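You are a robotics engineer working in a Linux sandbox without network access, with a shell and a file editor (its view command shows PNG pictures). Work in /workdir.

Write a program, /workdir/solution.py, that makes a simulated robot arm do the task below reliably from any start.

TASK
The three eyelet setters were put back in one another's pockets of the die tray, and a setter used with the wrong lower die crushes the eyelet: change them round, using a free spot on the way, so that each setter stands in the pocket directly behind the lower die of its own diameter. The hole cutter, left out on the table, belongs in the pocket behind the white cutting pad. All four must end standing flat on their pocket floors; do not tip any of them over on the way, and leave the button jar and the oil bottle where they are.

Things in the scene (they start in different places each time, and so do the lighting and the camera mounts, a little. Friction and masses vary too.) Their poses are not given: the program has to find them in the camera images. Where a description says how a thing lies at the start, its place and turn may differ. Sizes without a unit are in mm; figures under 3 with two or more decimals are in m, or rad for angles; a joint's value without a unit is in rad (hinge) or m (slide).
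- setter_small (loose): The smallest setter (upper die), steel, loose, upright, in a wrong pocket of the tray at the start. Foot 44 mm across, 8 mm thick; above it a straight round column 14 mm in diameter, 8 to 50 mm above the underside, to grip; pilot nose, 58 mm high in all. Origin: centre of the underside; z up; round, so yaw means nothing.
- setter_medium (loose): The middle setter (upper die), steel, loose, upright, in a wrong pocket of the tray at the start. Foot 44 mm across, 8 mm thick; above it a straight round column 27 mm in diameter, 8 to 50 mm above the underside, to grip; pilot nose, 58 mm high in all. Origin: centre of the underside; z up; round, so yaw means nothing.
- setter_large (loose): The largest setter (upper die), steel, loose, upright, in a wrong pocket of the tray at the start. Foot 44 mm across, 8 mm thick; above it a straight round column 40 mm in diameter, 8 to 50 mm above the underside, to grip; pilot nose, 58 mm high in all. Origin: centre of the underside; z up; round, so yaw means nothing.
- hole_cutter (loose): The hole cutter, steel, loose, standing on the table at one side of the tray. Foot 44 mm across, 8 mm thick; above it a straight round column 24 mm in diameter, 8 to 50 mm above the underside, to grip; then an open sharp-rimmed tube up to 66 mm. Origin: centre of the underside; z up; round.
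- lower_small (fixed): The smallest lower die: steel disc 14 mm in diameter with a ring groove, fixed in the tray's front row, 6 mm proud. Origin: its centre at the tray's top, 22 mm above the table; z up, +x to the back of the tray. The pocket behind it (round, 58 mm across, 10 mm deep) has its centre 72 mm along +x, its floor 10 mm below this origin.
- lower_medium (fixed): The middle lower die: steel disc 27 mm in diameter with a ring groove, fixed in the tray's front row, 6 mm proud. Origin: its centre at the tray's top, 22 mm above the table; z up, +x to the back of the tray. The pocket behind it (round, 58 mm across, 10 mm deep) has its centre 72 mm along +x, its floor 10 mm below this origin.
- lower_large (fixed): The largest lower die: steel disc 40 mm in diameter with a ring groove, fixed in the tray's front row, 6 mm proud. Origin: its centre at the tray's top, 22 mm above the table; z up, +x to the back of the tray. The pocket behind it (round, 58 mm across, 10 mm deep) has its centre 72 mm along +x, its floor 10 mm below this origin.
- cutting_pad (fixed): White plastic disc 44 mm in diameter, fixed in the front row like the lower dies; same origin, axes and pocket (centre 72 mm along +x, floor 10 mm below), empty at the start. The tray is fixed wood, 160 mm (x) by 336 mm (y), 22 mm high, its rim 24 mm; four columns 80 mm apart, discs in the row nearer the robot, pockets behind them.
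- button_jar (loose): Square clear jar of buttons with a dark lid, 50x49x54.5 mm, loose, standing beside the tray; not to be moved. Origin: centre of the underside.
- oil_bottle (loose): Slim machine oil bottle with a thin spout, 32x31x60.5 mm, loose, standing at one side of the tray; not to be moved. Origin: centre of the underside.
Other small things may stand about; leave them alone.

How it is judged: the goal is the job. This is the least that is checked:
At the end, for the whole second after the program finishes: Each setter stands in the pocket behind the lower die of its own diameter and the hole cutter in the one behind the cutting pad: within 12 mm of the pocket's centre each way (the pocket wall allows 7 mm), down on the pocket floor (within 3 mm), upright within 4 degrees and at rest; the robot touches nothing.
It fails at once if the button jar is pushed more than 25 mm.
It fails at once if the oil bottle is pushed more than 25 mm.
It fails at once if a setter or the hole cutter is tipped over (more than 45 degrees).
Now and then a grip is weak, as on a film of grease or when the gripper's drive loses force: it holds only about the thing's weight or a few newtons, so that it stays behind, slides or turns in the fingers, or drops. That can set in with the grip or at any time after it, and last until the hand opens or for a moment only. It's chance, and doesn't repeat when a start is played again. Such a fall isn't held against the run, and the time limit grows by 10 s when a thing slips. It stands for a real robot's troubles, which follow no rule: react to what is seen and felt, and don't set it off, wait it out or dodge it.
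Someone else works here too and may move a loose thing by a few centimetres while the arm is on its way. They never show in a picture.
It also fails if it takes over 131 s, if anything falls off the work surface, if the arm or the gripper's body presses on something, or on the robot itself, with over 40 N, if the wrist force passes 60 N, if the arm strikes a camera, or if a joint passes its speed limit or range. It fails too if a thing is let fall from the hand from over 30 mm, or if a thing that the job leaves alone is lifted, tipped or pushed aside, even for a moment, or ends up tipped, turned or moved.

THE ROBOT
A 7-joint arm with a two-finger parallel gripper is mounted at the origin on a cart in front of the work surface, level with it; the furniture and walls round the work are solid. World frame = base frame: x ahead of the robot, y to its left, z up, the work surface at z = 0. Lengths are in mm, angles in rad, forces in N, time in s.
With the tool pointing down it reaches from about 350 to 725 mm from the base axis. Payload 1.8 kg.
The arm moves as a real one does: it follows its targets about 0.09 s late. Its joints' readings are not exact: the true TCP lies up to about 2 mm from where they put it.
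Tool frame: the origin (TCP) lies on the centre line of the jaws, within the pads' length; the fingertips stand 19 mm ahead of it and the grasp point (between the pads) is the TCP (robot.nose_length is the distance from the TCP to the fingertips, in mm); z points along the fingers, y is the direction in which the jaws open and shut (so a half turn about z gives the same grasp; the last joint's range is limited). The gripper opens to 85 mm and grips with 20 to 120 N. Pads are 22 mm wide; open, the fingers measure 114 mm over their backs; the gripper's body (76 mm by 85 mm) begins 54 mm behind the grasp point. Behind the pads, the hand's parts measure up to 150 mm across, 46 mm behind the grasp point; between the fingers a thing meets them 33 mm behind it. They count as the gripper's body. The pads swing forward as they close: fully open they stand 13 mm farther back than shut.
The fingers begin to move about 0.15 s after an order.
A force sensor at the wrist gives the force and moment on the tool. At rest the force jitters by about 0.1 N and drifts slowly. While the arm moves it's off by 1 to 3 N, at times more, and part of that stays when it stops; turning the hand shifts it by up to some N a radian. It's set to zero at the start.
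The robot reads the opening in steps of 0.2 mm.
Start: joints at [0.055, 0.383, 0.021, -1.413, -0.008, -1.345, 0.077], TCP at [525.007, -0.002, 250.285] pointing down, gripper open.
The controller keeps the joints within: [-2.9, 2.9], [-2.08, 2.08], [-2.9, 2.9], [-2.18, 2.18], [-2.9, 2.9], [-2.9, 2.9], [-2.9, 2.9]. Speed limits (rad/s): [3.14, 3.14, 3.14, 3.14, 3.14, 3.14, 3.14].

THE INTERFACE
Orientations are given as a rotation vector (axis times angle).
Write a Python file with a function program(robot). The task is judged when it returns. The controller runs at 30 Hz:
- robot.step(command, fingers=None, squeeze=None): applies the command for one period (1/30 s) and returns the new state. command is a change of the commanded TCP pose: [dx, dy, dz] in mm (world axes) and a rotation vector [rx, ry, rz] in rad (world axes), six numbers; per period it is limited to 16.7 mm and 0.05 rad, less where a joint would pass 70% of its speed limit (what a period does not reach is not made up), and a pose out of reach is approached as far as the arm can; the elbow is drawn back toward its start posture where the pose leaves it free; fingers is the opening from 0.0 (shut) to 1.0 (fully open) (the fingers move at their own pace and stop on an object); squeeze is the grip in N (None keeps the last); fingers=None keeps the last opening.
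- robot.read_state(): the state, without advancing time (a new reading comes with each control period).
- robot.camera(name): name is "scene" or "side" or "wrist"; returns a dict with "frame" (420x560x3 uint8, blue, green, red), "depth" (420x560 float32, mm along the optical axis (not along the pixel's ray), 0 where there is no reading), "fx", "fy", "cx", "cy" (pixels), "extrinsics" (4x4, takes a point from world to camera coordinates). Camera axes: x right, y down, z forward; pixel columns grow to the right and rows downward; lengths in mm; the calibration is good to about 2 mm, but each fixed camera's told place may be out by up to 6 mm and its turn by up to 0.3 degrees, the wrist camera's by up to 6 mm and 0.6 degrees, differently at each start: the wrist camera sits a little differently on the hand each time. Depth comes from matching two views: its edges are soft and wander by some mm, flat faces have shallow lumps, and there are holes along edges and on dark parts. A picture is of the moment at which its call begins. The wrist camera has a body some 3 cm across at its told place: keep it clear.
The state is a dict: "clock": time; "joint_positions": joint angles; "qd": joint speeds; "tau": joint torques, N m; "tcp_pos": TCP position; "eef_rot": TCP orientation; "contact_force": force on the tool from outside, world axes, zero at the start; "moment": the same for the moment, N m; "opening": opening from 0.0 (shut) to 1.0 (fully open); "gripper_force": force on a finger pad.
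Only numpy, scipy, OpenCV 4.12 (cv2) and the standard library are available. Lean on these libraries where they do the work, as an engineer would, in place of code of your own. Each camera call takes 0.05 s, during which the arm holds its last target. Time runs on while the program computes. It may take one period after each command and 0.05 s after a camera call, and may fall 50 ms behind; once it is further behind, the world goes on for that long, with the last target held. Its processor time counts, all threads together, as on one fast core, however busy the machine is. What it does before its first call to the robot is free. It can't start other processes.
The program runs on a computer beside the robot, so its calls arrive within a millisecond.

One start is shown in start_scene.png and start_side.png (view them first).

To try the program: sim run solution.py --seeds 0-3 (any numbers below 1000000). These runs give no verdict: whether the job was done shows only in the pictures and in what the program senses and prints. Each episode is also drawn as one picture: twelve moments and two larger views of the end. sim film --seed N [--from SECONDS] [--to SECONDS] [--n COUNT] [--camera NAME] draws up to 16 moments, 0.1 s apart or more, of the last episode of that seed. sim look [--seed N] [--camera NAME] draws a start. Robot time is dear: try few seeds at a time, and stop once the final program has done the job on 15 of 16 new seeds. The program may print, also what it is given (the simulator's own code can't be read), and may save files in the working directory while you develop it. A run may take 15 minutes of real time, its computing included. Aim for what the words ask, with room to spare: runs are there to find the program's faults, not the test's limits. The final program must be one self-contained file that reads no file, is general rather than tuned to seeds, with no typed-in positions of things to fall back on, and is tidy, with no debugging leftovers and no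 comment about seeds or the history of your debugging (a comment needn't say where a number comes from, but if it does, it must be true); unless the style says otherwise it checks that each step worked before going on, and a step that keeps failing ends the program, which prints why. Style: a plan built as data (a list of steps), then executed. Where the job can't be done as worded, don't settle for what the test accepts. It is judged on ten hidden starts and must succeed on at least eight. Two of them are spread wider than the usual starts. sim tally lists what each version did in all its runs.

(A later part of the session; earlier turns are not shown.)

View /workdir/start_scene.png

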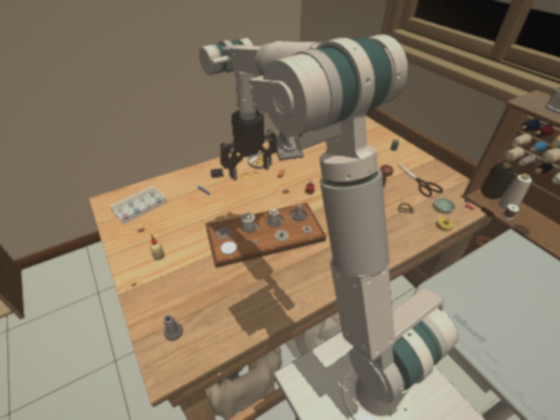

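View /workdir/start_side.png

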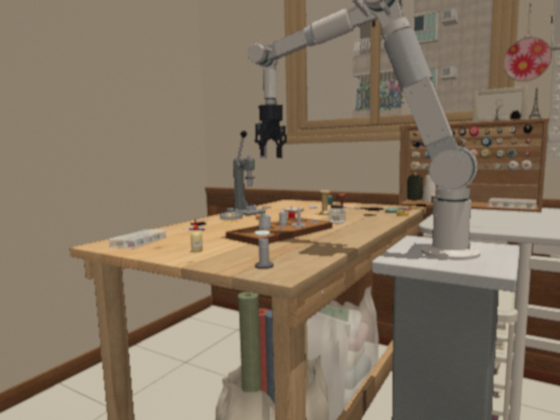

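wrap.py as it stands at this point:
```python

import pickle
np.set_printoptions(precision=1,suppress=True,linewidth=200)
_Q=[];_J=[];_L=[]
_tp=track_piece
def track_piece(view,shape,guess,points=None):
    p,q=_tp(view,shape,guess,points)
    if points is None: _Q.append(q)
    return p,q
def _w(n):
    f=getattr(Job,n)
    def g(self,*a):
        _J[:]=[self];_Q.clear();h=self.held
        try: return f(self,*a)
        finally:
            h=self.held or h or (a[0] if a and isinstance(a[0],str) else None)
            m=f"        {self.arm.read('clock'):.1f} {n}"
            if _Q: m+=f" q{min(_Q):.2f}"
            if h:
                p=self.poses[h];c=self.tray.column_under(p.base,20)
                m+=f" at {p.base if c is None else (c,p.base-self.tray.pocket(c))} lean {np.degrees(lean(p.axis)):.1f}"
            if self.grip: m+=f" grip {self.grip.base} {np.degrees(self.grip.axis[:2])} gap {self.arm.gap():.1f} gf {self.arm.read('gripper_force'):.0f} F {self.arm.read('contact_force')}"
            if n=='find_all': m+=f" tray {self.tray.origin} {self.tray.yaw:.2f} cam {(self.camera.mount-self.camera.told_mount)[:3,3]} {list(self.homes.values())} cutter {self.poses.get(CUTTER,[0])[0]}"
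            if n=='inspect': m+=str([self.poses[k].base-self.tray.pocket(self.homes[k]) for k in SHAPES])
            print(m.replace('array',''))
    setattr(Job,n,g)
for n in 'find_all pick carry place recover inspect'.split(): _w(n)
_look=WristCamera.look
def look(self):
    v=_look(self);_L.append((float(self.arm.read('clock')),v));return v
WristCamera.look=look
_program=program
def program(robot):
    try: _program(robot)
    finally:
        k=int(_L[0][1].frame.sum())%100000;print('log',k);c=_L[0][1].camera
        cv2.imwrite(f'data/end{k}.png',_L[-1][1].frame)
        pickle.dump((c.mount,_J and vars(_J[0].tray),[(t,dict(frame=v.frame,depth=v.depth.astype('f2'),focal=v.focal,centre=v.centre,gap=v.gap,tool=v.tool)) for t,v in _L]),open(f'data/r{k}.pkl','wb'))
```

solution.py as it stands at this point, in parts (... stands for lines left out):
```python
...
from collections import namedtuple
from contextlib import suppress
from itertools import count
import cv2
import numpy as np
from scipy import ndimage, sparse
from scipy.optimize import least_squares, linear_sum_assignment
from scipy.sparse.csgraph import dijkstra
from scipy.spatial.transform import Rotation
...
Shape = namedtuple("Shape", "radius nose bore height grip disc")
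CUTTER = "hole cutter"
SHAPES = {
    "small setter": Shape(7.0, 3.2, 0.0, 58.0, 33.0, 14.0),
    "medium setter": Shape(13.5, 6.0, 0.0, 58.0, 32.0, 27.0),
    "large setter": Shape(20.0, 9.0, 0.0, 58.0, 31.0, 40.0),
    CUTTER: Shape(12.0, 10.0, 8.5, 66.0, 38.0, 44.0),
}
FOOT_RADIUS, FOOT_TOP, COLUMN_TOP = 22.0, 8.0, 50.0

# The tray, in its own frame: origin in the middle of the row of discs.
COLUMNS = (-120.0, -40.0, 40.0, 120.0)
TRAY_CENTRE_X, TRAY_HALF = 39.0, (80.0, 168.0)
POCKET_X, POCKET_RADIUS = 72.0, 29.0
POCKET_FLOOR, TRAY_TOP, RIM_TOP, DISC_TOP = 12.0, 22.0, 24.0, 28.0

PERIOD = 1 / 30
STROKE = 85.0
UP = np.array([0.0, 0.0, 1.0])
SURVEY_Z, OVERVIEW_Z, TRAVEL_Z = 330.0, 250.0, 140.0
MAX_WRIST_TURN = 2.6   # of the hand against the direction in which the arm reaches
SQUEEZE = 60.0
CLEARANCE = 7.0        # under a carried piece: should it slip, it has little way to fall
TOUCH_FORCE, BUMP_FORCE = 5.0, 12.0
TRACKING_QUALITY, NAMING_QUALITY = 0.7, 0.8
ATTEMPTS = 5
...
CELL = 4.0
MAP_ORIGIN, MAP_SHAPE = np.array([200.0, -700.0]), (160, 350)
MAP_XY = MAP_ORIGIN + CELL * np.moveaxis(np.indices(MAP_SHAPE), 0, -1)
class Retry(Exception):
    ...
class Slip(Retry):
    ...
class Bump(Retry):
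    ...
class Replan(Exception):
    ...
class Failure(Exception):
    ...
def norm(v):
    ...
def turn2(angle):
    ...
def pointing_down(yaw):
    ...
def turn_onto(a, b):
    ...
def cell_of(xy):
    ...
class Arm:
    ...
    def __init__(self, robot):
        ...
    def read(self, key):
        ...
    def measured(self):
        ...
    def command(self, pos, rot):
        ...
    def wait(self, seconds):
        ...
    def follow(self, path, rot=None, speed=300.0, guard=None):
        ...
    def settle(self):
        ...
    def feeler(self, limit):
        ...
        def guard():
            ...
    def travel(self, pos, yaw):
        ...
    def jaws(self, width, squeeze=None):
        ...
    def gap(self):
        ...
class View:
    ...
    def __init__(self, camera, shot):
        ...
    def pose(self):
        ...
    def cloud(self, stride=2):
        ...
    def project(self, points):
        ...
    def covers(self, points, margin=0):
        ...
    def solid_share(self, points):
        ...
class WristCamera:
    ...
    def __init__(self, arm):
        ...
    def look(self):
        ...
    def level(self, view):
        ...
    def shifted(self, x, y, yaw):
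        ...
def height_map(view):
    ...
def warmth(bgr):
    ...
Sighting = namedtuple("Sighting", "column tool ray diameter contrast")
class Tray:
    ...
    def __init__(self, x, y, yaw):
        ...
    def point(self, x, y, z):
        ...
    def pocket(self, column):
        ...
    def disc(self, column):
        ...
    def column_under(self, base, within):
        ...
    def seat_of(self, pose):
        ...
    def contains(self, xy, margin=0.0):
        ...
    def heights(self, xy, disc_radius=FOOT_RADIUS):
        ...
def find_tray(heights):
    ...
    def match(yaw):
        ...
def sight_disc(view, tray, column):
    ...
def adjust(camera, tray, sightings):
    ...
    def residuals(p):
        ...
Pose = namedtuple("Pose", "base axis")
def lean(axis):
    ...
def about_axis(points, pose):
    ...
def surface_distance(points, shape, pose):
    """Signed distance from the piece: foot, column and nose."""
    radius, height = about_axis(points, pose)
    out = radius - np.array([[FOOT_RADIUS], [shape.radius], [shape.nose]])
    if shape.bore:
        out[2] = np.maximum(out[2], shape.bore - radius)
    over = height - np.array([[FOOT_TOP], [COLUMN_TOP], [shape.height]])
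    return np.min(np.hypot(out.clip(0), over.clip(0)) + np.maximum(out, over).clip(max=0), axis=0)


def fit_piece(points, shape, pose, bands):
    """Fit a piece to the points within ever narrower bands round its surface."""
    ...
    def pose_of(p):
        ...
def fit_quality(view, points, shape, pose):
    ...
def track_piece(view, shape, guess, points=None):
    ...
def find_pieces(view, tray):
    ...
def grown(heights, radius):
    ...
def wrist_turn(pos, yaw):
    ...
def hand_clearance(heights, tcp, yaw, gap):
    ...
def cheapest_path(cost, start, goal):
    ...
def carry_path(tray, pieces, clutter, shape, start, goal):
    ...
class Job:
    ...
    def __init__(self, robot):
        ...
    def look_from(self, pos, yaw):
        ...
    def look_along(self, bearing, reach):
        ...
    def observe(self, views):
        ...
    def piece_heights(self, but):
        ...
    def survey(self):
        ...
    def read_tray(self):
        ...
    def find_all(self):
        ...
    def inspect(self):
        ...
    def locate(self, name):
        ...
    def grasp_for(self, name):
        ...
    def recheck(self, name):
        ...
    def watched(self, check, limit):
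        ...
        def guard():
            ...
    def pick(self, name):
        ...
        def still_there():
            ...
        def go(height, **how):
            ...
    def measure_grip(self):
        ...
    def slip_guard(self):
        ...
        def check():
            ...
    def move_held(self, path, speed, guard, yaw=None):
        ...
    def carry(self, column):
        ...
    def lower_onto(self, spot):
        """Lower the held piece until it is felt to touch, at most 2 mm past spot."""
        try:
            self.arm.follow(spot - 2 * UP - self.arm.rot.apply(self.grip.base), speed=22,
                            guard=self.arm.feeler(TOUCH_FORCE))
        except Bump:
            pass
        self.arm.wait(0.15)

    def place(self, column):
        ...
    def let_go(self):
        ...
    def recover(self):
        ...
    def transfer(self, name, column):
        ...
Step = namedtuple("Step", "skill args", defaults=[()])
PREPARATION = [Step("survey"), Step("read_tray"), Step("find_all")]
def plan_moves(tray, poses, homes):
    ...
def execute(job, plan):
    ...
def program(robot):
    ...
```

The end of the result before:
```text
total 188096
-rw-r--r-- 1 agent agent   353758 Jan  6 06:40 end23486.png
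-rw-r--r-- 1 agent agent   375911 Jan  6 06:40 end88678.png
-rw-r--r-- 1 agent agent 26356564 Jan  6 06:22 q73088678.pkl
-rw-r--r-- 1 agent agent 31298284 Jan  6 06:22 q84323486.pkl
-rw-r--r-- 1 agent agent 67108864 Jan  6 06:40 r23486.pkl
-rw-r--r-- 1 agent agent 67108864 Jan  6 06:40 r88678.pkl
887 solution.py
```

```bash
cd /workdir; rm data/r*.pkl; cat > d.py <<'E'
from solution import *
import pickle,glob,types
np.set_printoptions(precision=1,suppress=True,linewidth=200)
for f in glob.glob('data/q*.pkl'):
  log,told,mount,tr=pickle.load(open(f,'rb'))
  cam=types.SimpleNamespace(told_mount=told,mount=mount,arm=types.SimpleNamespace(gap=lambda:85));tray=Tray(*tr)
  for i in (1,3,6,7):
    v=View(cam,log[i][1]);F=find_pieces(v,tray)
    if CUTTER not in F: continue
    p,q=F[CUTTER];print(p.base,np.degrees(p.axis[:2]),q)
    if i<7: continue
    P=v.cloud(1)[0]-p.base;P=P[norm(P[:,:2])<15]
    for h in range(12,64,4):
        Q=P[(abs(P[:,2]-h)<2)&(norm(P[:,:2])>8),:2]
        x=least_squares(lambda x:norm(Q-x[:2])-x[2],[0,0,12],loss='soft_l1',f_scale=.3).x;print(h,x,np.median(norm(Q)).round(1),end=' | ')
    print()
    cv2.imwrite('m.png',cv2.resize(v.frame[180:310,210:350],None,fx=6,fy=6,interpolation=cv2.INTER_CUBIC))
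E
python3 d.py
```

```text
[426.3 370.9  -1.8] [ 2.6 -0.6] 0.9734513274336283
[428.3 371.    1.3] [ 0.5 -1.7] 0.9662921348314607
[427.6 370.7   1.5] [ 1.  -1.1] 0.9836065573770492
12 [ 0.3  0.9 13.3] 12.7 | 16 [ 0.4 -0.4 12.1] 12.6 | 20 [ 0.5 -0.6 11.8] 12.5 | 24 [ 0.8 -0.2 12.2] 12.6 | 28 [ 0.9  0.2 12.5] 12.8 | 32 [ 0.6  0.5 12.9] 12.7 | 36 [ 0.4  0.4 12.9] 12.7 | 40 [ 0.3 -0.2 12.2] 12.5 | 44 [-0.   0.3 12.5] 12.2 | 48 [-0.2  1.3 13.1] 12.0 | 52 [ 0.6 -1.6 10.2] 11.5 | 56 [ 0.8 -1.4 10.1] 11.2 | 60 [ 0.9 -1.3  9.9] 10.7 | 
[ 544.9 -370.7    2. ] [-1.9  0.5] 0.9383680555555556
[ 545.6 -372.3   -0.1] [0.3 2.3] 0.9771428571428571
[ 546.  -371.7   -0.5] [-0.6  1.5] 0.988599348534202
12 [ 0.1 -1.2 13.6] 12.6 | 16 [ 0.3 -0.1 12.8] 12.6 | 20 [ 0.5  0.5 12.3] 12.8 | 24 [ 0.6  0.2 12.6] 12.9 | 28 [ 0.3  0.2 12.6] 12.9 | 32 [-0.   0.1 12.7] 12.9 | 36 [-0.2  1.5 11.4] 12.8 | 40 [-0.   2.8 10.1] 12.5 | 44 [-0.1  2.8  9.8] 12.2 | 48 [-0.3  2.6  9.9] 12.2 | 52 [-0.2  2.2 10.1] 11.4 | 56 [-0.3  1.9  9.9] 11.2 | 60 [-0.   1.9  9.6] 11.0 |
```

```bash
cd /workdir; python3 - <<'E'
s=open('solution.py').read()
def rep(a,b):
    global s
    assert a in s,a
    s=s.replace(a,b)
rep('''    if shape.bore:
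        out[2] = np.maximum(out[2], shape.bore - radius)
    over = height - np.array([[FOOT_TOP], [COLUMN_TOP], [shape.height]])
''','''    over = height - np.array([[FOOT_TOP], [COLUMN_TOP], [shape.height]])
    if shape.bore:   # the cutter's column narrows into its tube
        out[1] = radius - np.interp(height, TUBE_TAPER, (shape.radius, shape.nose))
        over[1] = height - TUBE_FLOOR
        out[2] = np.maximum(out[2], shape.bore - radius)
''')
rep("22.0, 8.0, 50.0\n","22.0, 8.0, 50.0\nTUBE_TAPER, TUBE_FLOOR = (34.0, 40.0), 52.0\n")
rep("at most 2 mm past","at most 5 mm past");rep("spot - 2 * UP","spot - 5 * UP")
open('solution.py','w').write(s)
s=open('wrap.py').read()
s=s[:s.index("_program=program")]+'''_program=program
import time
def program(robot):
    t0=time.time();_program(robot)
    print('pictures',len(_L),'real',round(time.time()-t0))
'''
open('wrap.py','w').write(s)
E
python3 d.py | grep -v '|'; cat solution.py wrap.py > dev.py; time sim run dev.py --seeds 2-5
```

```text
[427.1 370.6  -1.2] [ 2.2 -0.7] 0.9557522123893806
[428.4 370.3   1. ] [ 0.5 -1.6] 0.9859550561797753
[428.2 370.4   1. ] [ 0.4 -1.3] 0.9885245901639345
[ 544.3 -368.9    0.3] [-0.4 -1.2] 0.9489795918367347
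[ 545.5 -371.5   -0.5] [0.4 1.8] 0.98005698005698
[ 545.8 -371.2   -0.9] [0.4 1.8] 0.9869918699186991
seed 2: ran (85.81 s, 2.33 s of it while the program computed)
  peaks (forces smoothed over 0.04 s; joint_speed as a share of its limit): {'wrist_N': 5.05, 'joint_speed': 0.37}; upsets: ['hole_cutter was moved 19 mm at 68.4 s']
  printed:
      0.1 s  survey
      5.4 s  read_tray
      9.0 s  find_all
            9.8 find_all tray [569.6 -32.8] -0.24 cam [5.2 2.2 1.3] [1, 2, 3, 0] cutter [ 439.6 -394.9   -0.5]
      9.8 s  transfer small setter 0
            17.3 pick q1.00 at (2, ([ 5.4,  0.7, -0.2])) lean 0.1 grip [-0.5  0.9 33.6] [0.1 0.2] gap 11.5 gf 59 F [-0.2  0.1  0.1]
            22.0 carry q1.00 at (0, ([ 0.3,  0.1, 23.3])) lean 0.6 grip [-0.5  0.3 33.5] [0.2 0.6] gap 11.5 gf 59 F [ 0.3 -0.5 -1.2]
            24.9 place q1.00 at (0, ([ 0.1, -0.9, -0.1])) lean 0.4
     24.9 s  transfer medium setter 2
            31.0 pick q1.00 at (3, ([ 1.6,  1. , -0. ])) lean 0.5 grip [ 0.6  1.  32.1] [ 0.1 -0.5] gap 24.6 gf 60 F [-0.3 -0.3  2.2]
            35.0 carry q1.00 at (2, ([-0.,  1., 22.])) lean 0.3 grip [ 0.7  0.5 32.2] [-0.1  0.3] gap 24.6 gf 59 F [-0.3 -0.2 -2.7]
            38.0 place q1.00 at (2, ([-0.1,  0.3, -0.1])) lean 0.3
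     38.0 s  transfer large setter 3
            45.0 pick q1.00 at (1, ([-0.3,  3. , -0.2])) lean 0.3 grip [ 0.1  1.1 31.3] [-0.1 -0.4] gap 37.7 gf 62 F [-0.5 -0.   2.6]
            50.7 carry q1.00 at (3, ([ 0.3, -3.6, 22.8])) lean 0.3 grip [ 0.1  1.  31.3] [ 0.  -0.3] gap 37.5 gf 62 F [ 0.2  0.1 -4.5]
            53.7 place q1.00 at (3, ([ 0.3, -1.6, -0. ])) lean 0.2
     53.7 s  transfer small setter 1
            61.3 pick q1.00 at (0, ([ 1. , -1. , -0.1])) lean 0.3 grip [ 0.1  0.8 33.1] [0.3 0.1] gap 11.5 gf 59 F [-0.1 -0.1  1.6]
            64.0 carry q1.00 at (1, ([-0.5,  0.3, 23. ])) lean 0.4 grip [ 0.1  0.2 33.1] [0.2 0.4] gap 11.7 gf 47 F [-0.2  0.  -1.3]
            66.9 place q1.00 at (1, ([ 0.5,  0. , -0.2])) lean 0.4
     66.9 s  transfer hole cutter 0
            74.8 pick q0.98 at [ 456.9 -405.4    0.2] lean 2.4 grip [ 0.5  1.  36.4] [ 2.3 -0.1] gap 21.7 gf 59 F [ 0.1  0.3 -1.5]
            79.7 carry q1.00 at (0, ([ 0. ,  0.5, 23.2])) lean 0.2 grip [ 0.6  0.9 36.4] [ 2.3 -0.1] gap 21.7 gf 59 F [-0.1  0.4 -1.8]
            82.5 place q1.00 at (0, ([-0.5,  0.4,  1. ])) lean 0.2
     82.6 s  inspect
            84.5 inspect[([-0.2, -0.8, -0. ]), ([-1.2,  0.4, -0.2]), ([ 0.2, -2.1,  0.1]), ([-0.5, -0.6,  0.1])]
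    Done: all four pieces are seen standing in their own pockets.
    pictures 172 real 424
seed 3: ran (80.58 s, 2.49 s of it while the program computed)
  peaks (forces smoothed over 0.04 s; joint_speed as a share of its limit): {'wrist_N': 7.18, 'joint_speed': 0.36}; upsets: ['hole_cutter was moved 25 mm at 0.5 s']
  printed:
      0.1 s  survey
      5.4 s  read_tray
      8.7 s  find_all
            9.7 find_all tray [ 517.8 -100.8] 0.05 cam [-1.3 -0.8  4.2] [2, 0, 3, 1] cutter [516.8 236.    0.4]
      9.7 s  transfer small setter 1
            16.3 pick q1.00 at (0, ([-0.5, -1.6, -0.2])) lean 0.4 grip [-0.4 -0.6 32.8] [ 0.4 -0. ] gap 11.5 gf 59 F [-0.2 -0.3  1.7]
            18.8 carry q1.00 at (1, ([ 0.1, -0.2, 23. ])) lean 0.3 grip [-0.4 -0.4 32.8] [ 0.2 -0.2] gap 11.5 gf 58 F [-0.  -0.2 -1.5]
            21.7 place q1.00 at (1, ([ 0.2, -0.9, -0.3])) lean 0.3
     21.8 s  transfer medium setter 0
            28.1 pick q1.00 at (3, ([ 0.7,  3.1, -0.4])) lean 0.3 grip [ 0.3 -0.7 32.1] [ 0.2 -0.2] gap 24.6 gf 60 F [-0.2 -0.5  2.6]
            33.1 carry q1.00 at (0, ([ 0. , -0.2, 22.7])) lean 0.2 grip [ 0.3 -0.9 32.2] [0.1 0.1] gap 24.6 gf 59 F [ 0.  -0.1 -2.2]
            36.0 place q1.00 at (0, ([-0.2, -0.1, -0.2])) lean 0.3
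     36.1 s  transfer large setter 3
            41.9 pick q1.00 at (2, ([ 0.1, -2.7, -0.4])) lean 0.3 grip [-0.2 -0.6 31.1] [ 0.1 -0.3] gap 37.7 gf 62 F [-0.6 -0.3  3.7]
            45.5 carry q1.00 at (3, ([-0.4,  0.2, 22.9])) lean 0.1 grip [-0.2 -0.9 31.1] [0.1 0. ] gap 37.7 gf 61 F [-0.   0.  -3.5]
            48.4 place q1.00 at (3, ([-0. , -0.3, -0.4])) lean 0.2
     48.5 s  transfer small setter 2
            54.0 pick q1.00 at (1, ([ 0.7, -1.1, -0.2])) lean 0.4 grip [-0.5 -0.7 33.4] [0.5 0. ] gap 11.5 gf 59 F [-0.4 -0.2  1.8]
            58.1 carry q1.00 at (2, ([-0.5,  1.5, 22.8])) lean 0.7 grip [-0.7 -0.5 33.4] [ 0.6 -0.1] gap 11.5 gf 58 F [ 0.2 -0.5 -1.2]
            61.0 place q1.00 at (2, ([ 0.7, -1.2, -0.3])) lean 0.4
     61.0 s  transfer hole cutter 1
            67.7 pick q0.99 at [517.2 238.   -0.1] lean 2.4 grip [-0.3 -0.2 37.7] [ 2.4 -0.6] gap 21.7 gf 59 F [-0.2 -0.   1.5]
            74.6 carry q1.00 at (1, ([ 0. ,  0.7, 22.4])) lean 0.4 grip [-0.5 -0.7 37.6] [ 2.4 -0.2] gap 21.7 gf 59 F [ 0.1 -0.3 -2.1]
            77.5 place q1.00 at (1, ([0.4, 0.8, 0.7])) lean 0.8
     77.6 s  inspect
            79.3 inspect[([ 1.6, -1.8,  0.1]), ([-0.6,  0. , -0. ]), ([-1.3, -0.9, -0. ]), ([-0.4, -0. , -0. ])]
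    Done: all four pieces are seen standing in their own pockets.
    pictures 172 real 317
seed 4: ran (93.07 s, 2.81 s of it while the program computed)
  peaks (forces smoothed over 0.04 s; joint_speed as a share of its limit): {'wrist_N': 5.81, 'joint_speed': 0.37}
  printed:
      0.1 s  survey
      5.4 s  read_tray
      9.5 s  find_all
            10.5 find_all tray [523.8 125. ] -0.25 cam [-0.3  2.5 -2.6] [1, 0, 2, 3] cutter [ 461.  -375.4   -0.5]
     10.5 s  transfer medium setter 3
            16.9 pick q1.00 at (2, ([ 1.7,  3.5, -0.5])) lean 0.3 grip [ 0.5  0.8 32. ] [-0.3  0.1] gap 24.6 gf 60 F [0.7 0.1 0.9]
            17.8 carry q1.00 at (2, ([ 1. ,  3.5, -0.4])) lean 0.2 grip [ 0.3  0.8 48.7] [-0.1  0.1] gap 25.6 gf 9 F [ 0.7  0.2 -1. ]
     17.8 s    attempt 1: the medium setter slipped in the fingers
            19.9 recover q1.00 at (2, ([ 1. ,  3.5, -0.4])) lean 0.2
            25.1 pick q1.00 at (2, ([ 2. ,  2.2, -0.6])) lean 0.3 grip [ 0.   0.8 32.5] [-0.2 -0.2] gap 24.6 gf 60 F [ 0.2 -0.   1.8]
            29.1 carry q1.00 at (3, ([ 0.5, -0.4, 23. ])) lean 0.2 grip [-0.2  1.1 32.5] [-0.  -0.2] gap 24.6 gf 59 F [ 0.7  0.6 -2.1]
            32.0 place q1.00 at (3, ([-0.1, -1.6, -0.4])) lean 0.2
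     32.1 s  transfer large setter 2
            39.3 pick q1.00 at (1, ([ 1.6,  0.9, -0.6])) lean 0.1 grip [-0.2  0.9 31.8] [-0.1  0. ] gap 37.7 gf 62 F [0.6 0.3 3.8]
            42.0 carry q1.00 at (2, ([ 0.5,  0. , 23.3])) lean 0.1 grip [-0.3  0.9 32. ] [0. 0.] gap 37.5 gf 62 F [ 0.2  0.4 -3.2]
            44.9 place q1.00 at (2, ([ 0.1,  0.7, -0.5])) lean 0.1
     45.0 s  transfer small setter 1
            50.4 pick q1.00 at (0, ([ 1.6, -3.9, -0.6])) lean 0.4 grip [-0.6  0.9 33.6] [0.4 0.1] gap 11.5 gf 59 F [0.3 0.  1.3]
            53.1 carry q1.00 at (1, ([-0.5,  0.6, 23.2])) lean 0.3 grip [-0.5  0.6 33.7] [0.2 0.2] gap 11.5 gf 58 F [ 0.7 -0.  -0.9]
            56.1 place q1.00 at (1, ([ 0.2,  0.4, -0.5])) lean 0.4
     56.1 s  transfer medium setter 0
            62.4 pick q1.00 at (3, ([ 0. , -1.5, -0.4])) lean 0.2 grip [ 0.2  0.7 32.3] [-0.3  0. ] gap 24.6 gf 60 F [ 0.6 -0.3  1.5]
            67.5 carry q1.00 at (0, ([-0.,  0., 23.])) lean 0.4 grip [ 0.2  0.7 32.3] [-0.1  0.3] gap 24.6 gf 59 F [ 0.5  0.  -2.7]
            70.4 place q1.00 at (0, ([ 0.1, -0.2, -0.6])) lean 0.1
     70.5 s  transfer hole cutter 3
            76.9 pick q1.00 at [ 460.4 -376.7   -0. ] lean 2.1 grip [ 0.2  0.9 37.4] [ 2.  -0.1] gap 21.7 gf 59 F [0.1 0.3 3.3]
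            87.0 carry q1.00 at (3, ([ 0.5, -0.1, 23.4])) lean 0.4 grip [ 0.   0.9 37.6] [ 2.2 -0.5] gap 21.7 gf 59 F [ 0.2  0.3 -1.5]
            89.9 place q1.00 at (3, ([ 1.4, -0.8,  0.7])) lean 0.3
     89.9 s  inspect
            91.8 inspect[([-1.3,  0.7, -0.2]), ([-1.2,  0.2, -0.2]), ([-1.5,  0. , -0.2]), ([ 1.2, -0.9, -0.2])]
    Done: all four pieces are seen standing in their own pockets.
    pictures 207 real 423
seed 5: ran (81.38 s, 2.22 s of it while the program computed)
  peaks (forces smoothed over 0.04 s; joint_speed as a share of its limit): {'wrist_N': 6.93, 'joint_speed': 0.37}
  printed:
      0.1 s  survey
      5.4 s  read_tray
      9.3 s  find_all
            10.1 find_all tray [486.1  94.6] -0.13 cam [-2.9  0.9 -1.3] [3, 1, 0, 2] cutter [ 382.  -330.8   -0.5]
     10.1 s  transfer small setter 2
            17.6 pick q1.00 at (1, ([ 4.8, -4.1, -0. ])) lean 0.4 grip [-0.1  1.3 33.6] [ 0.4 -0.2] gap 11.5 gf 59 F [-0.4 -0.4  0.5]
            20.7 carry q1.00 at (2, ([ 0.5, -0.3, 23.5])) lean 0.7 grip [-0.3  0.7 33.5] [0.7 0. ] gap 11.5 gf 58 F [ 0.1 -0.7 -1.5]
            23.6 place q1.00 at (2, ([0.1, 0.2, 0. ])) lean 0.4
     23.6 s  transfer medium setter 1
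            29.4 pick q1.00 at (0, ([-0.5,  2.9, -0.1])) lean 0.5 grip [-0.3  0.7 32.2] [0.4 0.1] gap 24.6 gf 60 F [-0.4 -0.4  3.8]
            32.0 carry q1.00 at (1, ([-0.1, -0.6, 23. ])) lean 0.0 grip [-0.1  0.7 32.3] [0. 0.] gap 24.6 gf 59 F [ 0.3 -0.6 -1.9]
            34.9 place q1.00 at (1, ([ 0.1, -0.2, -0.1])) lean 0.4
     35.0 s  transfer large setter 0
            40.7 pick q1.00 at (3, ([ 2. , -3.8,  0. ])) lean 0.2 grip [ 0.3  0.7 31.2] [-0.3  0.1] gap 37.7 gf 62 F [-0.1 -0.3  3.5]
            45.8 carry q1.00 at (0, ([-0.3,  0.8, 23. ])) lean 0.3 grip [ 0.3  0.7 31.2] [-0.2  0.2] gap 37.5 gf 62 F [ 0.1 -0.4 -4. ]
            48.8 place q1.00 at (0, ([-0.1, -0.3, -0.2])) lean 0.2
     48.8 s  transfer small setter 3
            54.4 pick q1.00 at (2, ([ 0.5,  0.2, -0. ])) lean 0.3 grip [-0.3  1.1 32.9] [ 0.1 -0.2] gap 11.5 gf 59 F [ 0.  -0.3  1.9]
            56.9 carry q1.00 at (3, ([-0. , -0.4, 23. ])) lean 0.3 grip [-0.4  1.  33. ] [ 0.3 -0.2] gap 11.5 gf 58 F [ 0.7 -1.1 -1. ]
            59.8 place q1.00 at (3, ([-0.3, -0.2,  0.1])) lean 0.4
     59.9 s  transfer hole cutter 2
            66.9 pick q1.00 at [ 383.  -332.6    0.3] lean 2.8 grip [-0.6  1.  37.3] [2.7 0. ] gap 21.7 gf 59 F [-0.2 -0.1  4.1]
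            75.5 carry q1.00 at (2, ([-0. , -1.4, 23. ])) lean 0.2 grip [-0.7  0.8 37.5] [2.7 0.4] gap 21.7 gf 59 F [-0.1  0.3 -1.6]
            78.3 place q1.00 at (2, ([ 0.5, -0.3,  1.1])) lean 0.3
     78.4 s  inspect
            80.1 inspect[([ 0.3, -1.6, -0.2]), ([-0.7, -0.8, -0.2]), ([-0.3, -0.4, -0. ]), ([ 2.1, -0.9, -0.1])]
    Done: all four pieces are seen standing in their own pockets.
    pictures 179 real 362
seed 2 drawn, picture: /workdir/pics/film_11_2.png
seed 3 drawn, picture: /workdir/pics/film_11_3.png
seed 4 drawn, picture: /workdir/pics/film_11_4.png
seed 5 drawn, picture: /workdir/pics/film_11_5.png
4 run

real	7m28.366s
user	0m0.043s
sys	0m0.021s
```

```bash
cd /workdir; cat > inj.py <<'E'

_T=[];_I=dict(n=0,at=None,done=0,k=0,on=0)
_cmd=Arm.command
def command(self,pos,rot):
    _cmd(self,pos,rot);s=self.robot.read_state()
    _T.append([s['clock'],_I['on'],*s['contact_force'],s['gripper_force'],s['opening']*85,*s['tcp_pos']])
    if _I['at'] is not None:
        _I['k']+=1
        if _I['k']==_I['at'] and _J[0].held:
            self.robot.step(np.zeros(6),fingers=(2*SHAPES[_J[0].held].radius+0.3)/85);print('   INJECT',round(s['clock'],1));_I['at']=None
Arm.command=command
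_carry=Job.carry;_seen=set()
def carry(self,c):
    key=(self.held,c);_I['at']=None;_I['on']=1
    if self.held==CUTTER:
        v=_L[-1][1];pickle.dump((self.camera.mount,self.poses[CUTTER],[{k:x for k,x in vars(v).items() if k!='camera'} for t,v in _L[-2:]]),open('data/cut.pkl','wb'))
    if key not in _seen and self.held not in [k[0] for k in _seen] and len(_seen)<3:
        _seen.add(key);_I['k']=0;_I['at']=32+int(self.tray.origin[0]*10+c*7)%22
    try: return _carry(self,c)
    finally: _I['at']=None;_I['on']=0;np.save(f'data/t{int(self.tray.origin[0])}.npy',np.array(_T))
Job.carry=carry
E
cat solution.py wrap.py inj.py > dev.py; time sim run dev.py --seeds 6-7; ls data
```

```text
seed 6: ran (93.42 s, 3.24 s of it while the program computed)
  peaks (forces smoothed over 0.04 s; joint_speed as a share of its limit): {'wrist_N': 8.39, 'joint_speed': 0.37}
  printed:
      0.1 s  survey
      5.4 s  read_tray
      8.8 s  find_all
            9.8 find_all tray [429.  -66.8] -0.08 cam [-0.4 -1.8  5.7] [1, 3, 2, 0] cutter [406.8 268.    0.3]
      9.8 s  transfer small setter 0
            16.4 pick q1.00 at (3, ([-1.3,  0.9, -0.2])) lean 0.3 grip [-0.7 -0.7 33.4] [0.3 0. ] gap 11.5 gf 59 F [-0.2 -0.4  2.7]
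       INJECT 18.9
            20.4 carry q0.05 at [433.  -70.7  21.7] lean 0.2 grip [12.6  0.4 59.2] [0.2 0.1] gap 14.3 gf 0 F [-0.4 -0.3 -0. ]
     20.4 s    attempt 1: the small setter slipped in the fingers
            22.5 recover q1.00 at [432.8 -70.9  21.6] lean 0.1
            29.8 pick q1.00 at [434.9 -70.4  21.6] lean 0.2 grip [ 0.2 -0.6 33.3] [-0.1 -0.2] gap 11.5 gf 59 F [ 0.  -0.2  1.2]
            34.1 carry q1.00 at (0, ([-0.6,  0.4, 23.3])) lean 0.2 grip [ 0.1 -0.6 33.3] [ 0.1 -0.2] gap 11.5 gf 58 F [ 0.1 -0.4 -0.8]
            37.0 place q1.00 at (0, ([-0.4, -0.2, -0.3])) lean 0.1
     37.1 s  transfer medium setter 3
            42.9 pick q1.00 at (2, ([-2.2,  3.7, -0.2])) lean 0.5 grip [ 0.1 -0.4 32.5] [ 0.3 -0.4] gap 24.6 gf 60 F [-0.2 -0.4  3.4]
       INJECT 45.2
            45.5 carry q1.00 at (3, ([-0.2,  0.3, 23.4])) lean 0.3 grip [ 0.4 -0.5 32.5] [-0.1 -0.3] gap 27.2 gf 0 F [ 0.5 -0.2  0.3]
            48.6 place q1.00 at (3, ([ 0.2, -1.8, -0.3])) lean 0.1
     48.7 s  transfer large setter 2
            54.5 pick q1.00 at (1, ([ 1.5, -1.4, -0.3])) lean 0.1 grip [ 0.1 -0.6 31.5] [ 0. -0.] gap 37.7 gf 62 F [-0.1 -0.   4.7]
       INJECT 56.6
            57.1 carry q0.10 at (2, ([ 1.1,  3.8, -0.3])) lean 0.3 grip [-3.8 -0.7 56.1] [-0.2 -0.2] gap 40.4 gf 0 F [ 0.1 -0.6 -0.2]
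     57.1 s    attempt 1: the large setter slipped in the fingers
            59.2 recover q1.00 at (2, ([ 1.1,  3.9, -0.3])) lean 0.2
     60.5 s  transfer small setter 1
            65.4 pick q1.00 at (0, ([ 0.2, -0.2, -0.2])) lean 0.2 grip [ 0.2 -0.6 33.2] [ 0.2 -0. ] gap 11.5 gf 59 F [-0.3 -0.1  2. ]
            68.1 carry q1.00 at (1, ([-0.1,  0.3, 23.3])) lean 0.1 grip [ 0.5 -0.7 33.4] [ 0.  -0.1] gap 11.5 gf 58 F [ 0.2  0.1 -1. ]
            70.9 place q1.00 at (1, ([-0.2,  0.4, -0.1])) lean 0.5
     71.0 s  transfer hole cutter 0
            79.3 pick q1.00 at [407.6 271.3   0.1] lean 2.4 grip [-0.3 -0.6 38. ] [2.4 0.1] gap 21.7 gf 59 F [ 0.1 -0.2  1.5]
            86.0 carry q1.00 at (0, ([-0.8,  0.8, 21.2])) lean 0.3 grip [-0.6 -0.3 39.6] [ 2.7 -0.4] gap 21.5 gf 61 F [-0.2  0.1 -1.5]
            88.9 place q1.00 at (0, ([ 0.9, -0.4,  0.8])) lean 0.2
     89.0 s  inspect
            92.1 inspect[([-0.6,  0.3, -0.1]), ([ 0.9, -2.5, -0.1]), ([-0.5,  3.6, -0. ]), ([ 1.1,  0.1, -0.3])]
    Done: all four pieces are seen standing in their own pockets.
    pictures 200 real 367
seed 7: ran (89.5 s, 3.02 s of it while the program computed)
  peaks (forces smoothed over 0.04 s; joint_speed as a share of its limit): {'wrist_N': 7.57, 'joint_speed': 0.41}
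  printed:
      0.1 s  survey
      5.4 s  read_tray
      9.4 s  find_all
            10.2 find_all tray [567.3  89.1] -0.16 cam [0.3 5.  3.1] [0, 2, 3, 1] cutter [487.1 241.6  -0.5]
     10.2 s  transfer small setter 1
            16.7 pick q1.00 at (2, ([ 0.8, -4.1, -0.3])) lean 0.4 grip [ 0.9  0.6 32.8] [0.2 0.2] gap 11.5 gf 59 F [0.1 0.3 0.9]
       INJECT 18.4
            18.8 carry q0.15 at [638.9  68.1  35.2] lean 0.3 grip [ 1.   0.3 32.8] [0.2 0.4] gap 14.3 gf 0 F [ 0.  -0.5  0.1]
     18.8 s    attempt 1: the small setter is no longer in the hand
            20.9 recover q1.00 at (1, ([-0.5, -3.5, -0.3])) lean 0.3
     22.1 s  transfer medium setter 2
            27.3 pick q1.00 at (3, ([ 2.2,  2.9, -0.3])) lean 0.1 grip [ 1.1  0.9 32.4] [-0.2  0. ] gap 24.6 gf 60 F [-0.3 -0.1  2. ]
       INJECT 29.3
            30.3 carry q1.00 at (2, ([-2. ,  0.4, -0.3])) lean 0.2 grip [-1.5  1.5 58. ] [-1.  -0.2] gap 27.2 gf 0 F [-0.2 -0.7  0.7]
     30.3 s    attempt 1: the medium setter slipped in the fingers
            32.4 recover q1.00 at (2, ([-2.3,  0.4, -0.3])) lean 0.0
     33.6 s  transfer large setter 3
            39.4 pick q1.00 at (0, ([ 0.9, -2.6, -0.5])) lean 0.2 grip [-0.7  1.  31.1] [-0.  -0.2] gap 37.5 gf 62 F [-0.7  0.1  3.7]
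       INJECT 41.7
            42.7 carry q1.00 at [566.3  47.3  27.5] lean 0.3 grip [-10.9   1.2  39.4] [ 0.1 -0.3] gap 40.4 gf 0 F [-0.1  0.1  0.2]
     42.7 s    attempt 1: the large setter slipped in the fingers
            44.8 recover q1.00 at [566.   47.1  27.5] lean 0.4
            50.5 pick q1.00 at [566.6  46.4  27.4] lean 0.3 grip [ 0.  1. 30.] [-0.4 -0. ] gap 37.5 gf 63 F [ 0.  -0.1  3.7]
            55.5 carry q1.00 at (3, ([ 1.7, -5.2, 22.9])) lean 0.2 grip [-0.3  0.8 30.2] [ 0.1 -0. ] gap 37.5 gf 62 F [-0.1  0.6 -3.4]
            58.4 place q1.00 at (3, ([ 1.9, -3.8, -0.3])) lean 0.7
     58.5 s  transfer small setter 0
            65.9 pick q1.00 at (1, ([-0.2, -3.8, -0.3])) lean 0.6 grip [ 0.6  0.2 33.1] [0.3 0.5] gap 11.5 gf 59 F [-0.4 -0.2  1.4]
            68.5 carry q1.00 at (0, ([ 0.8, -0.2, 23.1])) lean 0.4 grip [ 0.4  0.5 33.1] [0.4 0.1] gap 11.5 gf 58 F [-1.2  0.6 -1.6]
            71.4 place q1.00 at (0, ([ 0.2,  0.7, -0.3])) lean 0.2
     71.5 s  transfer hole cutter 1
            77.6 pick q0.99 at [490.4 238.4  -0.1] lean 2.5 grip [ 0.4  0.5 37.6] [2.3 0.6] gap 21.7 gf 59 F [-0.3  0.1  2. ]
            83.4 carry q1.00 at (1, ([ 0.9,  2.4, 22.6])) lean 0.5 grip [-0.1  0.9 37.4] [ 2.9 -0.2] gap 22.5 gf 30 F [-0.3 -0.  -1.5]
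            86.4 place q1.00 at (1, ([-0.1,  0. ,  0.2])) lean 2.1
     86.5 s  inspect
            88.2 inspect[([-0. ,  0.2, -1.5]), ([-1.2,  0.8, -0.2]), ([ 1.2, -4.3, -0.1]), ([-0.6, -0. , -0.2])]
    Done: all four pieces are seen standing in their own pockets.
    pictures 182 real 379
seed 6 drawn, picture: /workdir/pics/film_13_6.png
seed 7 drawn, picture: /workdir/pics/film_13_7.png
2 run
cut.pkl
end23486.png
end88678.png
q73088678.pkl
q84323486.pkl
t428.npy
t567.npy

real	6m39.253s
user	0m0.055s
sys	0m0.018s
```

```bash
cd /workdir; cat > e.py <<'E'
from solution import *
import pickle,types
ims=[]
for f in ('t428','t567'):
    T=np.load(f'data/{f}.npy');T=T[T[:,1]>0];im=np.zeros((360,1700,3),'u1');im[::30]=50;im[120]=120
    x=np.linspace(0,1699,len(T))
    for j,c in zip((2,3,4),((0,0,255),(0,255,0),(255,200,0))): cv2.polylines(im,[np.c_[x,120-30*T[:,j]].astype('i4')],False,c)
    cv2.polylines(im,[np.c_[x,355-T[:,5]].astype('i4')],False,(255,255,255));ims.append(im)
mount,p,vs=pickle.load(open('data/cut.pkl','rb'))
v=View.__new__(View);v.__dict__.update(vs[0]);v.camera=types.SimpleNamespace(mount=mount)
P=v.cloud(1)[0];L=(P-p.base)@v.tool[:3,:3];L=L[(abs(L[:,1])<3)&(abs(L[:,0])<35)]
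im=np.zeros((640,1700,3),'u1');im[::40,:600]=60;im[:,:600:40]=60
im[(600+8*L[:,2]).astype(int).clip(0,639),(280+8*L[:,0]).astype(int)]=255
im[:640,700:1340]=cv2.resize(v.frame[200:420,170:390],(640,640))
cv2.imwrite('m.png',np.vstack(ims+[im]))
E
python3 e.py
```

View /workdir/m.png

```text
Traceback (most recent call last):
  File "/workdir/e.py", line 9, in <module>
    mount,p,vs=pickle.load(open('data/cut.pkl','rb'))
               ~~~~~~~~~~~^^^^^^^^^^^^^^^^^^^^^^^^^^^
ModuleNotFoundError: No module named 'program'
```

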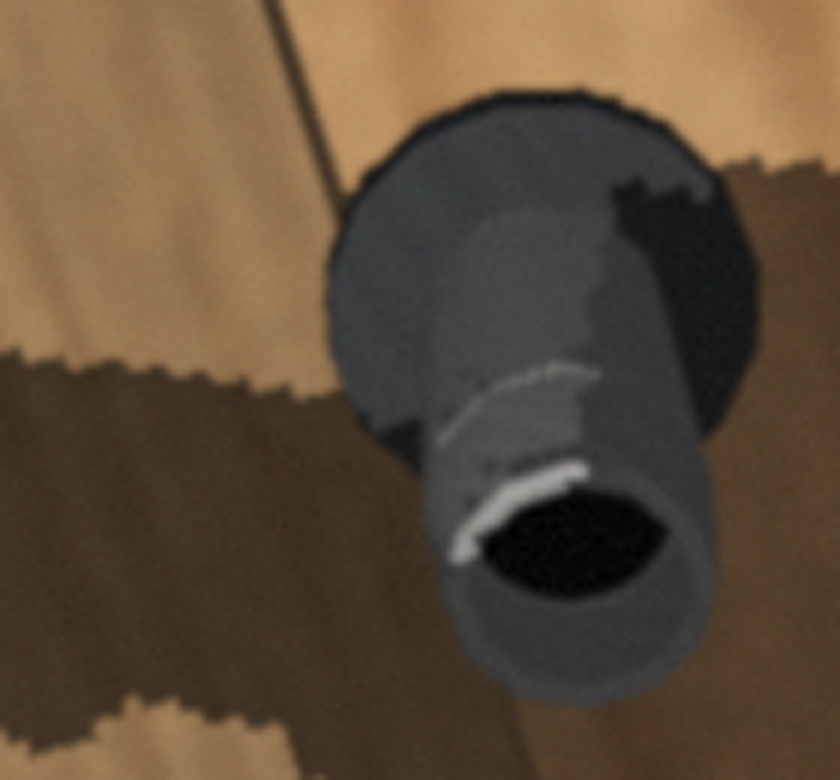

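```bash
cd /workdir; sed -i '2a import sys,solution;sys.modules["program"]=solution' e.py; python3 e.py
```

View /workdir/m.png

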